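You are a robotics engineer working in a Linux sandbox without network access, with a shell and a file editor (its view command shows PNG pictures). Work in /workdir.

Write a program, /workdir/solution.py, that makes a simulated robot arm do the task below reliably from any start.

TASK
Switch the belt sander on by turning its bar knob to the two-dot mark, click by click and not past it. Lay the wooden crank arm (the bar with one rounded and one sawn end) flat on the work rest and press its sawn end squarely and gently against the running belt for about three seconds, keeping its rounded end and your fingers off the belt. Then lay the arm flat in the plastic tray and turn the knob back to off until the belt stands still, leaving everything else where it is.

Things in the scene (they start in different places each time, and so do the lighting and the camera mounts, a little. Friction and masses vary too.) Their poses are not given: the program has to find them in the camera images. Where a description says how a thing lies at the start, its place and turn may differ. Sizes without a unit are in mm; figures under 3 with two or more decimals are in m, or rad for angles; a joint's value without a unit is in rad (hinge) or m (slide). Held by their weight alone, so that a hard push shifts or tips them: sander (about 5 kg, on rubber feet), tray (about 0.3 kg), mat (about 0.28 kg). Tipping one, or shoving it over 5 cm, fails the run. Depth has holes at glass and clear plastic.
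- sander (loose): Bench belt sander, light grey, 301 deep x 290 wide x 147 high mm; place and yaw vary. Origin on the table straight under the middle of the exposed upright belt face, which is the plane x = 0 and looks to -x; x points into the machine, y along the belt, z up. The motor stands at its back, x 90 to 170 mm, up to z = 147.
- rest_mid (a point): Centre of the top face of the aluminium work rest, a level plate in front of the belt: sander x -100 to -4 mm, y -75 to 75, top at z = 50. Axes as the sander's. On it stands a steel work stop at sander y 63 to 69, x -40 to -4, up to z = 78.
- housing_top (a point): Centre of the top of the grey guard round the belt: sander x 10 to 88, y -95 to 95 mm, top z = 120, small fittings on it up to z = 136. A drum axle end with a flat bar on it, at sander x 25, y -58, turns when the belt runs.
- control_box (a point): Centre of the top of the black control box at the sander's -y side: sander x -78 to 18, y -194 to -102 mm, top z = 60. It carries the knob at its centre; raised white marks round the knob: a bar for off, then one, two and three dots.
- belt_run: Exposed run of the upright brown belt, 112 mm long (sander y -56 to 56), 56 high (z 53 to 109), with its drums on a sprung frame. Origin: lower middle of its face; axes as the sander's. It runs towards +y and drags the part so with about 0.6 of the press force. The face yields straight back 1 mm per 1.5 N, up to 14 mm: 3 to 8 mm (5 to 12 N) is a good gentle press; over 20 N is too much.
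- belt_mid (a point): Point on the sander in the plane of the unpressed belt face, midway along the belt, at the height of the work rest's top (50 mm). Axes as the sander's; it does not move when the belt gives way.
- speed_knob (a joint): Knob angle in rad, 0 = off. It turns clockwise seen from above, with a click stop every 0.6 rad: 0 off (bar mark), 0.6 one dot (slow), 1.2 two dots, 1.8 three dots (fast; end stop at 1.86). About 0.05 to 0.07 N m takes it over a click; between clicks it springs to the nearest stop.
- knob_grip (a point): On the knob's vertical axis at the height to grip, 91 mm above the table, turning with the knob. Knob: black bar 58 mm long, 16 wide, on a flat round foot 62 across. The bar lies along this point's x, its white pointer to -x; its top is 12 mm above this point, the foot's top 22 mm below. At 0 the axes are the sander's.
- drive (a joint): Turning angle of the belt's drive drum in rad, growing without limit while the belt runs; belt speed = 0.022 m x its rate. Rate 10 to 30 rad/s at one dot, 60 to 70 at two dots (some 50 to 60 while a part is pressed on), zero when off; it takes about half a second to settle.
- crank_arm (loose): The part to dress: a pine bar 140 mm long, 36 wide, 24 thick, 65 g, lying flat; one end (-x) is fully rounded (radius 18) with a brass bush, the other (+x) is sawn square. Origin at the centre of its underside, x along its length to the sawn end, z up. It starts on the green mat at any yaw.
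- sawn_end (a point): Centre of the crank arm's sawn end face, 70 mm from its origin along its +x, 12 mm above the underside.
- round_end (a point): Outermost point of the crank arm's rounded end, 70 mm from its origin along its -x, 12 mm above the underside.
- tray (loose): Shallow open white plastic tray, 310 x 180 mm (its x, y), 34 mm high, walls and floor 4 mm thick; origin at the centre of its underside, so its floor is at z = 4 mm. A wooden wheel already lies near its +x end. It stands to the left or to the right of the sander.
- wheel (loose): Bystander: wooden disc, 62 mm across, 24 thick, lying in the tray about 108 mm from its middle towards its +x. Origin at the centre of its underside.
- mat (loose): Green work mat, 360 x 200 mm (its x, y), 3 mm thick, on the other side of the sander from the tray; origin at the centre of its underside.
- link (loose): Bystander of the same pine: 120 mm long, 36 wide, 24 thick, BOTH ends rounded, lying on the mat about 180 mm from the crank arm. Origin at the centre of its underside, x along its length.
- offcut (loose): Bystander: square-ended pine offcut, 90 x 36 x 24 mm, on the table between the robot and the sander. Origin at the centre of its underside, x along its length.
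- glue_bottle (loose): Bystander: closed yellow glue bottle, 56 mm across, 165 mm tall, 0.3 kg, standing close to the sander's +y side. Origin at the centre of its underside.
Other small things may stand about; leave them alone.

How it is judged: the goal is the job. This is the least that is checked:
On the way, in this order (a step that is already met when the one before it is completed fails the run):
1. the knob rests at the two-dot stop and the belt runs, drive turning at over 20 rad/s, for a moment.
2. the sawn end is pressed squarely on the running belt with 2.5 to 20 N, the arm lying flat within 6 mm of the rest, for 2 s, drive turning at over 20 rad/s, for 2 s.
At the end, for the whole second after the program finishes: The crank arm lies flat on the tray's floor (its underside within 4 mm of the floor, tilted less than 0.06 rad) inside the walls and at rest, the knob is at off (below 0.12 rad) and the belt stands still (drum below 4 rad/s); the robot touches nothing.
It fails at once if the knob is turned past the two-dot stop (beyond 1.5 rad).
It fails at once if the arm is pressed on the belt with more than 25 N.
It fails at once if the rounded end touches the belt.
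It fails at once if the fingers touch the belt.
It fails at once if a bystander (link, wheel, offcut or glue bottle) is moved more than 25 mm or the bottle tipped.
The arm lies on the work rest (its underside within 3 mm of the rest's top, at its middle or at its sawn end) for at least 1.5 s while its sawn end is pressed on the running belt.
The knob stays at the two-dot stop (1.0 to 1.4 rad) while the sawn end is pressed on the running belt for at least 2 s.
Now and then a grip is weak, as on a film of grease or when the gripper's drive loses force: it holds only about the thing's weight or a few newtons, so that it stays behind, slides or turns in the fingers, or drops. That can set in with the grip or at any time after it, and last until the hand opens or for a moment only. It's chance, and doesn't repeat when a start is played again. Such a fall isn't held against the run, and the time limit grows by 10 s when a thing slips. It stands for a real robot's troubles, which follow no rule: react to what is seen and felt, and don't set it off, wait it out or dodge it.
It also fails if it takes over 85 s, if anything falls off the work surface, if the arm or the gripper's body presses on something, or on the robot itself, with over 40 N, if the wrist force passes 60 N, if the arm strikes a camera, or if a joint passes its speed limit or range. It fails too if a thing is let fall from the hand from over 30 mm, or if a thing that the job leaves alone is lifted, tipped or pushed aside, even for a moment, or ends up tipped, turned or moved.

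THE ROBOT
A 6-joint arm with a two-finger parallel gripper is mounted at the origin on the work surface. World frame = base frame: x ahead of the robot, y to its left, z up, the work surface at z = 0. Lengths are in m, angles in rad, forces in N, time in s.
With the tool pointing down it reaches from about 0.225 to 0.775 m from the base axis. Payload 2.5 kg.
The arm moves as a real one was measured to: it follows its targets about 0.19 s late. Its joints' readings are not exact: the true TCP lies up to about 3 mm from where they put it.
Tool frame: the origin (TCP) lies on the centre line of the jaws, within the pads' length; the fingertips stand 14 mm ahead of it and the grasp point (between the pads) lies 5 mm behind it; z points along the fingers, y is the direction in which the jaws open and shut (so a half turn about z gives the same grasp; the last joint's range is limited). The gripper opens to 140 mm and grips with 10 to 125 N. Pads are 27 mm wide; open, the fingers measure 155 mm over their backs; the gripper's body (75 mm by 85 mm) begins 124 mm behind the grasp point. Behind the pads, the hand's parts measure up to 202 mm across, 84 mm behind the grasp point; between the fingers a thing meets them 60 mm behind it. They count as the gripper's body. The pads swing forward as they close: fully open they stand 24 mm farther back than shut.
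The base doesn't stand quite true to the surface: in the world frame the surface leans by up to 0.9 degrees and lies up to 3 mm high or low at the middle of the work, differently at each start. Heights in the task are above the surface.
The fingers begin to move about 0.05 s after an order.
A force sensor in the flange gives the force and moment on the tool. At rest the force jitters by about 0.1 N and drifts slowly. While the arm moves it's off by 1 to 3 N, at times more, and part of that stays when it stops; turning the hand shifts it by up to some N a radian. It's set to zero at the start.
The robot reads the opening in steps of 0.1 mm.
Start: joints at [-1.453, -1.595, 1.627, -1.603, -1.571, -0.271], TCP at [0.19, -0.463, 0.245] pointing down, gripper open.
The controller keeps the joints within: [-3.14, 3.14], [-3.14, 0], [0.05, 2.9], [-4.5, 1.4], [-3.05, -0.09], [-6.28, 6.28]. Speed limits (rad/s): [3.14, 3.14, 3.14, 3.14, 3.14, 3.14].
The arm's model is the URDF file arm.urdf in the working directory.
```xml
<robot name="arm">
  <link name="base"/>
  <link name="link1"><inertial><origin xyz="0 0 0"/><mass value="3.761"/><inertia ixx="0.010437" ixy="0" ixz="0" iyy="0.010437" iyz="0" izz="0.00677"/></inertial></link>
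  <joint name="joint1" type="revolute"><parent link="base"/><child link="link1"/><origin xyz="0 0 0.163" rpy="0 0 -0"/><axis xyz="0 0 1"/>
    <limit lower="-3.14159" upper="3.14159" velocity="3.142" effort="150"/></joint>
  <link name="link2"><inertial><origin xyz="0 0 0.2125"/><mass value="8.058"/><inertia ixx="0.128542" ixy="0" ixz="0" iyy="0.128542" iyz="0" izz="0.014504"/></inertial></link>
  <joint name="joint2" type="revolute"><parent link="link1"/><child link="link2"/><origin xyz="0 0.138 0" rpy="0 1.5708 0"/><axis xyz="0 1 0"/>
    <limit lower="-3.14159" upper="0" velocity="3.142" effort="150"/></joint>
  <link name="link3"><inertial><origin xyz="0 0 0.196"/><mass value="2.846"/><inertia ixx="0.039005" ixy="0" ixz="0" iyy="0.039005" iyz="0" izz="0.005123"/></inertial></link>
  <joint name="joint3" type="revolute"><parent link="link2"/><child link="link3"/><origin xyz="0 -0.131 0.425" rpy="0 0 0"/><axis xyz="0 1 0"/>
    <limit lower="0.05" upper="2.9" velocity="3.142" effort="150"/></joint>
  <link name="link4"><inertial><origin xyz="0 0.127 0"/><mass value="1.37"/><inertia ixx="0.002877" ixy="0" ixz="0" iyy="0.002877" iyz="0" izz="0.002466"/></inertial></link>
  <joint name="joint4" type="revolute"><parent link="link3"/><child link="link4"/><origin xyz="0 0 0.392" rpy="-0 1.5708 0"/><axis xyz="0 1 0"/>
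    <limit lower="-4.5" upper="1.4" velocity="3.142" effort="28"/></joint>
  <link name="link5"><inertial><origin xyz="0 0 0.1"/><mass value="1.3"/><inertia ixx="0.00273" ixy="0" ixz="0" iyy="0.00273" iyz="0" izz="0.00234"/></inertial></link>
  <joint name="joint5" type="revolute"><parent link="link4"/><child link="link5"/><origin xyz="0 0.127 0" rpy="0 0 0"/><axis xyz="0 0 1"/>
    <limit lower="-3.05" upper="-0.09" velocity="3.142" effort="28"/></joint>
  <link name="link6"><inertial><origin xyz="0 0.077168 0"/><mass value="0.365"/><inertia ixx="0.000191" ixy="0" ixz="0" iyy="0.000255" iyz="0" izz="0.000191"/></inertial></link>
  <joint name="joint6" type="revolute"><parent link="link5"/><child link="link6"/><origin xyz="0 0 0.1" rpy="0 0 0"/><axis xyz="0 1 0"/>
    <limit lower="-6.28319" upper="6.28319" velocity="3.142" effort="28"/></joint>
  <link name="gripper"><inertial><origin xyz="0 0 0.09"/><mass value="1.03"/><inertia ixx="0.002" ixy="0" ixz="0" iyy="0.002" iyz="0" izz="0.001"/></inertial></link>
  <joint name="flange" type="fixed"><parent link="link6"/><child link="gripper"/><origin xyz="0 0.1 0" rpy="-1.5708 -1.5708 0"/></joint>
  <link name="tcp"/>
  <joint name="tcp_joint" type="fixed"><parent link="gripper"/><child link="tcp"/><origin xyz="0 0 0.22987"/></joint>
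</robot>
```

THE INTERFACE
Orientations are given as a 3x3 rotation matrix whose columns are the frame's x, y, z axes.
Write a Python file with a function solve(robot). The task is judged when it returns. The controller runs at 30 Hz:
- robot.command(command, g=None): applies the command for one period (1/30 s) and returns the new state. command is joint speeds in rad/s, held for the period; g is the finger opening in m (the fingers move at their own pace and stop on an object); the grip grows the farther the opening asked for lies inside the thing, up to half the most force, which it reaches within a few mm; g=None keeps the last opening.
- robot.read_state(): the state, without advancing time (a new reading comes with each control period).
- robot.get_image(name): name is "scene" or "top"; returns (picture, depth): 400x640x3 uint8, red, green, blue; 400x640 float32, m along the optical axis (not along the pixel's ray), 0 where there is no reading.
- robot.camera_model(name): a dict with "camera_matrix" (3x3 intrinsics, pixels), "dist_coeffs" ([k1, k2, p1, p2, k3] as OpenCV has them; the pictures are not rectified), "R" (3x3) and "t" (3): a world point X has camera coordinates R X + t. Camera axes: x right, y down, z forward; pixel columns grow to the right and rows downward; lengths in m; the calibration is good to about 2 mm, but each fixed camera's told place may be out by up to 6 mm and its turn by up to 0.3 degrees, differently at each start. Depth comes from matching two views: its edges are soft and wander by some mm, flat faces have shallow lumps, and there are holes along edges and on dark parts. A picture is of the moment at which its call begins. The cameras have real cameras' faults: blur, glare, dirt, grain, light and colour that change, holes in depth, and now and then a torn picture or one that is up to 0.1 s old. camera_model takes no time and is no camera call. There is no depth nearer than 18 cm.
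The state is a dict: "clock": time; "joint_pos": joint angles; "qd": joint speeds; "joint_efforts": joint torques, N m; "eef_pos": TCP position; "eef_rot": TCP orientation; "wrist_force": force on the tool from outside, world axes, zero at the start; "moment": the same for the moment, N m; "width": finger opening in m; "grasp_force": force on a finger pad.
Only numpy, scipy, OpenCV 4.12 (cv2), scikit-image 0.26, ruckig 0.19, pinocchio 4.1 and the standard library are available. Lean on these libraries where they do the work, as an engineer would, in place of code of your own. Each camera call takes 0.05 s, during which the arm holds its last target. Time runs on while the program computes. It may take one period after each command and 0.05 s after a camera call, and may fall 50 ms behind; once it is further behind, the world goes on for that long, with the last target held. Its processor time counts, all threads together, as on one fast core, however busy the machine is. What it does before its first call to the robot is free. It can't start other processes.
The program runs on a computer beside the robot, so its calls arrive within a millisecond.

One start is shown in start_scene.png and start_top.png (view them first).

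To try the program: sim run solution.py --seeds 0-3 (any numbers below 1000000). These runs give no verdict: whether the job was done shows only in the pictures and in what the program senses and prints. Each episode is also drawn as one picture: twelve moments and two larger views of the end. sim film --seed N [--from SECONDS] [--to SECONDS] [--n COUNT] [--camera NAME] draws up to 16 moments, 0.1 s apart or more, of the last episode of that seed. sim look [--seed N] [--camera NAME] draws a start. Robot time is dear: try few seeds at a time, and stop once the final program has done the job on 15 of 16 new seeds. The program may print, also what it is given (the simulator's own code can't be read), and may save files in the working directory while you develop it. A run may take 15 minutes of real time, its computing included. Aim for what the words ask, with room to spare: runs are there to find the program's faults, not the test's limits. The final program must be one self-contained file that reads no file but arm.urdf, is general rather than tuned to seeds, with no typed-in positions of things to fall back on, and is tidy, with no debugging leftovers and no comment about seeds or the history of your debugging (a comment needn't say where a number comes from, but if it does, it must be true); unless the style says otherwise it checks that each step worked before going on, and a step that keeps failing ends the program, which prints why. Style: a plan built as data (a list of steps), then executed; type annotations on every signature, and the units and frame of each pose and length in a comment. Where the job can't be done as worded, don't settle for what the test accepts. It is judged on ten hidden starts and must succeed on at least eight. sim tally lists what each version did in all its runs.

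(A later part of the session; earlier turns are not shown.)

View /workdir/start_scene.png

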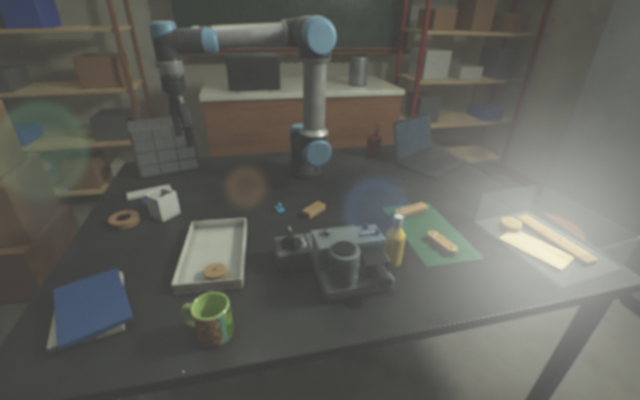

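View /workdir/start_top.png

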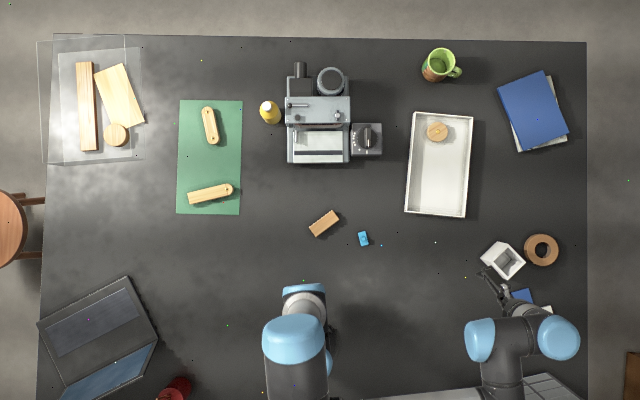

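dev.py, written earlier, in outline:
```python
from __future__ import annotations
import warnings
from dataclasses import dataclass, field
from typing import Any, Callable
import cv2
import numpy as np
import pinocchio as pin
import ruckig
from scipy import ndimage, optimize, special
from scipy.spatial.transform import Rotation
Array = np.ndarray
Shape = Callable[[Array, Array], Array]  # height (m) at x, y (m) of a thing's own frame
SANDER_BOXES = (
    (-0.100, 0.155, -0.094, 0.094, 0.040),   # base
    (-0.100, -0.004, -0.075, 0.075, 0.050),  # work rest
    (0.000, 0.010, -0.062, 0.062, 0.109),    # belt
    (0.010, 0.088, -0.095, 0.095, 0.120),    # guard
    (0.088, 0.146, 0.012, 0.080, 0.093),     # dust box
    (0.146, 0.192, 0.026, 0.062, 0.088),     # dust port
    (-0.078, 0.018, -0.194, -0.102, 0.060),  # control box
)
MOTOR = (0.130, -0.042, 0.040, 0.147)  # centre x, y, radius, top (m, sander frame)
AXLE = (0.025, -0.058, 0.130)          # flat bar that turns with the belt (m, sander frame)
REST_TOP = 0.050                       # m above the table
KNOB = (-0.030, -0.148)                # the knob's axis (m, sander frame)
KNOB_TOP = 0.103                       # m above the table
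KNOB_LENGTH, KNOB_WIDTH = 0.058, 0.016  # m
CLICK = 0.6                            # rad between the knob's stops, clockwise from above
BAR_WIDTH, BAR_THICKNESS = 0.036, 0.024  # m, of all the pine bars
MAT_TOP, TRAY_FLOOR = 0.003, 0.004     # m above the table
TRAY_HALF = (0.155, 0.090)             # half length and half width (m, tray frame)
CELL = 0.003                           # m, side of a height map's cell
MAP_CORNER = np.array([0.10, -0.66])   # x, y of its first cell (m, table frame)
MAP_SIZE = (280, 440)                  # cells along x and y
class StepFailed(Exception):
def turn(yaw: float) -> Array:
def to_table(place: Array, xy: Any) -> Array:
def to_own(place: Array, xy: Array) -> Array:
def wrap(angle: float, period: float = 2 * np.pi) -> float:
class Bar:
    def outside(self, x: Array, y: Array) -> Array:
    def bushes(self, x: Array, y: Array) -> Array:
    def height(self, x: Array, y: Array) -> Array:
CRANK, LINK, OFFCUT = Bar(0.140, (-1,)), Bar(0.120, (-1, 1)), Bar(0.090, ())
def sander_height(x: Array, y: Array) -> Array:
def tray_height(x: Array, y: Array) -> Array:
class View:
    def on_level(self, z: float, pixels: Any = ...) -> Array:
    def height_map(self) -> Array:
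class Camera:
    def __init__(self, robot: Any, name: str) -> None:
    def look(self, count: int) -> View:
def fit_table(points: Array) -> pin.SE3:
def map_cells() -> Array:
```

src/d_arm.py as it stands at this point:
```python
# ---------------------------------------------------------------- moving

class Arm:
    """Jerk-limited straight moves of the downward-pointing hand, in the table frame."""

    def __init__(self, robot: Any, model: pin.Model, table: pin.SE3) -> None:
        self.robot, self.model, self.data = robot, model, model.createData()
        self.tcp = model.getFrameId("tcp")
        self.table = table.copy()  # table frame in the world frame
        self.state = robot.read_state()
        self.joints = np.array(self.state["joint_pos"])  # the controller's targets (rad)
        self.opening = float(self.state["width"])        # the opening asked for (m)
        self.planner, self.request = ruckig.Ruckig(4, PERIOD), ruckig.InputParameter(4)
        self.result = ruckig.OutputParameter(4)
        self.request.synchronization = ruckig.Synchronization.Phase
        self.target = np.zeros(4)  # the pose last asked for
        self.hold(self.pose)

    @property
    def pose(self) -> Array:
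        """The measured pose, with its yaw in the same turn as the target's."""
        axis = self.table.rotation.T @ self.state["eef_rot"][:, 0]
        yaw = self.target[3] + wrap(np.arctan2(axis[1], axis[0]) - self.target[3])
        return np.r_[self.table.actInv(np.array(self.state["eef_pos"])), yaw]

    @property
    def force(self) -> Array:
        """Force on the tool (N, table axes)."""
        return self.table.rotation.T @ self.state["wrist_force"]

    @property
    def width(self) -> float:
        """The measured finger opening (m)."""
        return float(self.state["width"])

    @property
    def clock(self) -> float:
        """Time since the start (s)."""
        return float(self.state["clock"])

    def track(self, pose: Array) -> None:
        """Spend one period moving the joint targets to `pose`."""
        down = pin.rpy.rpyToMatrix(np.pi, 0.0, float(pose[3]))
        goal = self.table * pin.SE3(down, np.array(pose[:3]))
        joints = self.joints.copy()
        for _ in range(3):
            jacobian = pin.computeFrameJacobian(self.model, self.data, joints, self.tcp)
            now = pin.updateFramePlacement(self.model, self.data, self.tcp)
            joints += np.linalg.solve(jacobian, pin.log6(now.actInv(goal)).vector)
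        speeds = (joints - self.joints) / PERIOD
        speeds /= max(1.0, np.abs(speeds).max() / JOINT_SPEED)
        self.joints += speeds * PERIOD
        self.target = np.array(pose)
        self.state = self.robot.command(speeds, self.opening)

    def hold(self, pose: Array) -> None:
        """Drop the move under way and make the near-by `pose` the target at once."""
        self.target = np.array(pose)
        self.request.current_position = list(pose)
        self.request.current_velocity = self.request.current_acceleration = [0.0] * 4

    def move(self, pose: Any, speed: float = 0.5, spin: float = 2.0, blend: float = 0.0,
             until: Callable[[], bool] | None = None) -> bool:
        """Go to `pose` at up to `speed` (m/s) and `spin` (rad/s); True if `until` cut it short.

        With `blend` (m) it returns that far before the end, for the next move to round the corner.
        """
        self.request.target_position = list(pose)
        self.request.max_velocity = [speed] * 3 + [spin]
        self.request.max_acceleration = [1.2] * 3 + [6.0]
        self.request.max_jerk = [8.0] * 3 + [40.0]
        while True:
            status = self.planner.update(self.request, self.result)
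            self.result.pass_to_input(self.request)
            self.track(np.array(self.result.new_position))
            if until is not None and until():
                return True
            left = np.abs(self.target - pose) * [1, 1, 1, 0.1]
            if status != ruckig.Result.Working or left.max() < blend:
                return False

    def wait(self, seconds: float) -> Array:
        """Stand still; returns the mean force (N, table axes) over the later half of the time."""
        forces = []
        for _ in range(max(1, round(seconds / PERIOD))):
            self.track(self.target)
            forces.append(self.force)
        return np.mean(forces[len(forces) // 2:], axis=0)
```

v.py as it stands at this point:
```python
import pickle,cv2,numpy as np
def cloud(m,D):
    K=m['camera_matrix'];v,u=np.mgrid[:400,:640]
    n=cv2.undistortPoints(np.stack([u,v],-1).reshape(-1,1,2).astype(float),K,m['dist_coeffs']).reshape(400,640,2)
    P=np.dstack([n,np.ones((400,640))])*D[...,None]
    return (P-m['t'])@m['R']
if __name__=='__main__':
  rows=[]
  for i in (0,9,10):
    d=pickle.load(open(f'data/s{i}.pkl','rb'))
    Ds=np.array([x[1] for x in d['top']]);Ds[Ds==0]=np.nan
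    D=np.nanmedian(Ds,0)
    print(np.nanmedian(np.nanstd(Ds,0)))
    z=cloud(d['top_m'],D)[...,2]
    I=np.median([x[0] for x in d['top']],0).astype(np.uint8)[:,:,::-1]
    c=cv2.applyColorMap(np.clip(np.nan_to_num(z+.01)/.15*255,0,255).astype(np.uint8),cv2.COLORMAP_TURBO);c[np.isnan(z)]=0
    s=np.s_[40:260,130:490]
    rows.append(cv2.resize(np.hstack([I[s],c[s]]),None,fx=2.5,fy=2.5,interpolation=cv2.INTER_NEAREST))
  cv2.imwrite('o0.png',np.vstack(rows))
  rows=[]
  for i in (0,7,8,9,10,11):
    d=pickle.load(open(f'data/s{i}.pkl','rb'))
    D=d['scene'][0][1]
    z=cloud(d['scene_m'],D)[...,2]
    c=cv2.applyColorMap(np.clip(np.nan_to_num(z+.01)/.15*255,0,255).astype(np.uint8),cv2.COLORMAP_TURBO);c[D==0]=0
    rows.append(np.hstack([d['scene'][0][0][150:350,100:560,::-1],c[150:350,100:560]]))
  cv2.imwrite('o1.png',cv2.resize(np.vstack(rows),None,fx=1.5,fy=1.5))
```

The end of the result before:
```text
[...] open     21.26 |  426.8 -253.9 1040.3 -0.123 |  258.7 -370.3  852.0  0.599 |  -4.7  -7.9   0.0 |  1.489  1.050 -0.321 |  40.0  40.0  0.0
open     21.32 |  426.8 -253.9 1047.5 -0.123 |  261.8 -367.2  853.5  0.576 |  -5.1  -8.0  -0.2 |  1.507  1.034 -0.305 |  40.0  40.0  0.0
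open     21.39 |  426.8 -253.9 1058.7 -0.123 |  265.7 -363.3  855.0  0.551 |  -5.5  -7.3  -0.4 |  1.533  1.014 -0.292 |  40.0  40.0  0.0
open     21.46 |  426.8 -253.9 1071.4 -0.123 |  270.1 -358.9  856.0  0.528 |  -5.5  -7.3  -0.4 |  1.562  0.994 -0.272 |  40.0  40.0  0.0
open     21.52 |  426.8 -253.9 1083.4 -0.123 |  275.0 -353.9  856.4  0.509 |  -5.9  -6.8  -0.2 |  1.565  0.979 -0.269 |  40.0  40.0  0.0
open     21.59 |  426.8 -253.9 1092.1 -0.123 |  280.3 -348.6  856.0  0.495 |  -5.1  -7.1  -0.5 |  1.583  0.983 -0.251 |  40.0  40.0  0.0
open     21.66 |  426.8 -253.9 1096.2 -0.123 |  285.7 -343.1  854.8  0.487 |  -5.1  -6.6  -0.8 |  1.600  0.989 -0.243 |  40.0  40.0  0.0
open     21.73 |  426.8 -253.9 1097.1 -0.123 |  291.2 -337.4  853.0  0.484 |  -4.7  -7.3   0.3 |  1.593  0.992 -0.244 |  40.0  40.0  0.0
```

```bash
cd /workdir; python3 - <<'E'
p='src/d_arm.py';s=open(p).read()
s=s.replace("""            now = pin.updateFramePlacement(self.model, self.data, self.tcp)
            joints += np.linalg.solve(jacobian, pin.log6(now.actInv(goal)).vector)
""","""            pin.framesForwardKinematics(self.model, self.data, joints)
            error = pin.log6(self.data.oMf[self.tcp].actInv(goal)).vector
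            joints += np.linalg.solve(jacobian, error)
        if np.abs(joints - self.joints).max() > 0.3:
            raise StepFailed(f"the pose {np.round(pose, 3)} is out of reach")
""")
open(p,'w').write(s)
E
cat > fake.py <<'E'
import pickle,numpy as np,pinocchio as pin,sys
class Kin:
    def __init__(s,i):
        s.d=pickle.load(open(f'data/s{i}.pkl','rb'));s.k=0;s.st=dict(s.d['state']);s.m=pin.buildModelFromUrdf('arm.urdf');s.dd=s.m.createData();s.q=s.st['joint_pos'].copy();s.vmax=0
    def camera_model(s,n): return s.d[n+'_m']
    def get_image(s,n): s.k+=1;return s.d[n][s.k%len(s.d[n])]
    def read_state(s): return s.st
    def command(s,c,g=None):
        s.q=s.q+c/30;s.vmax=max(s.vmax,abs(c).max());pin.framesForwardKinematics(s.m,s.dd,s.q);M=s.dd.oMf[s.m.getFrameId('tcp')]
        s.st=dict(s.st,clock=s.st['clock']+1/30,joint_pos=s.q,eef_pos=M.translation.copy(),eef_rot=M.rotation.copy(),width=g);return s.st
if __name__=='__main__':
    import dev;r=Kin(0);dev.solve(r);print(r.vmax)
    L=pickle.load(open('log.pkl','rb'));X=np.array([x for t,x in L]);print(abs(X[:,1:5]-X[:,5:9]).max(0))
E
cat src/[abcd]_*.py x1.py > dev.py; OMP_NUM_THREADS=1 python3 fake.py
```

```text
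0.0
0.0
0.0
0.0
off 0.0 [0. 0. 0.] 0.055999999999999966
off 0.0 [0. 0. 0.] 0.01399999999999997
2.0000007695591293
[1.91902050e-13 3.81472631e-13 4.04676292e-14 4.44089210e-16]
```

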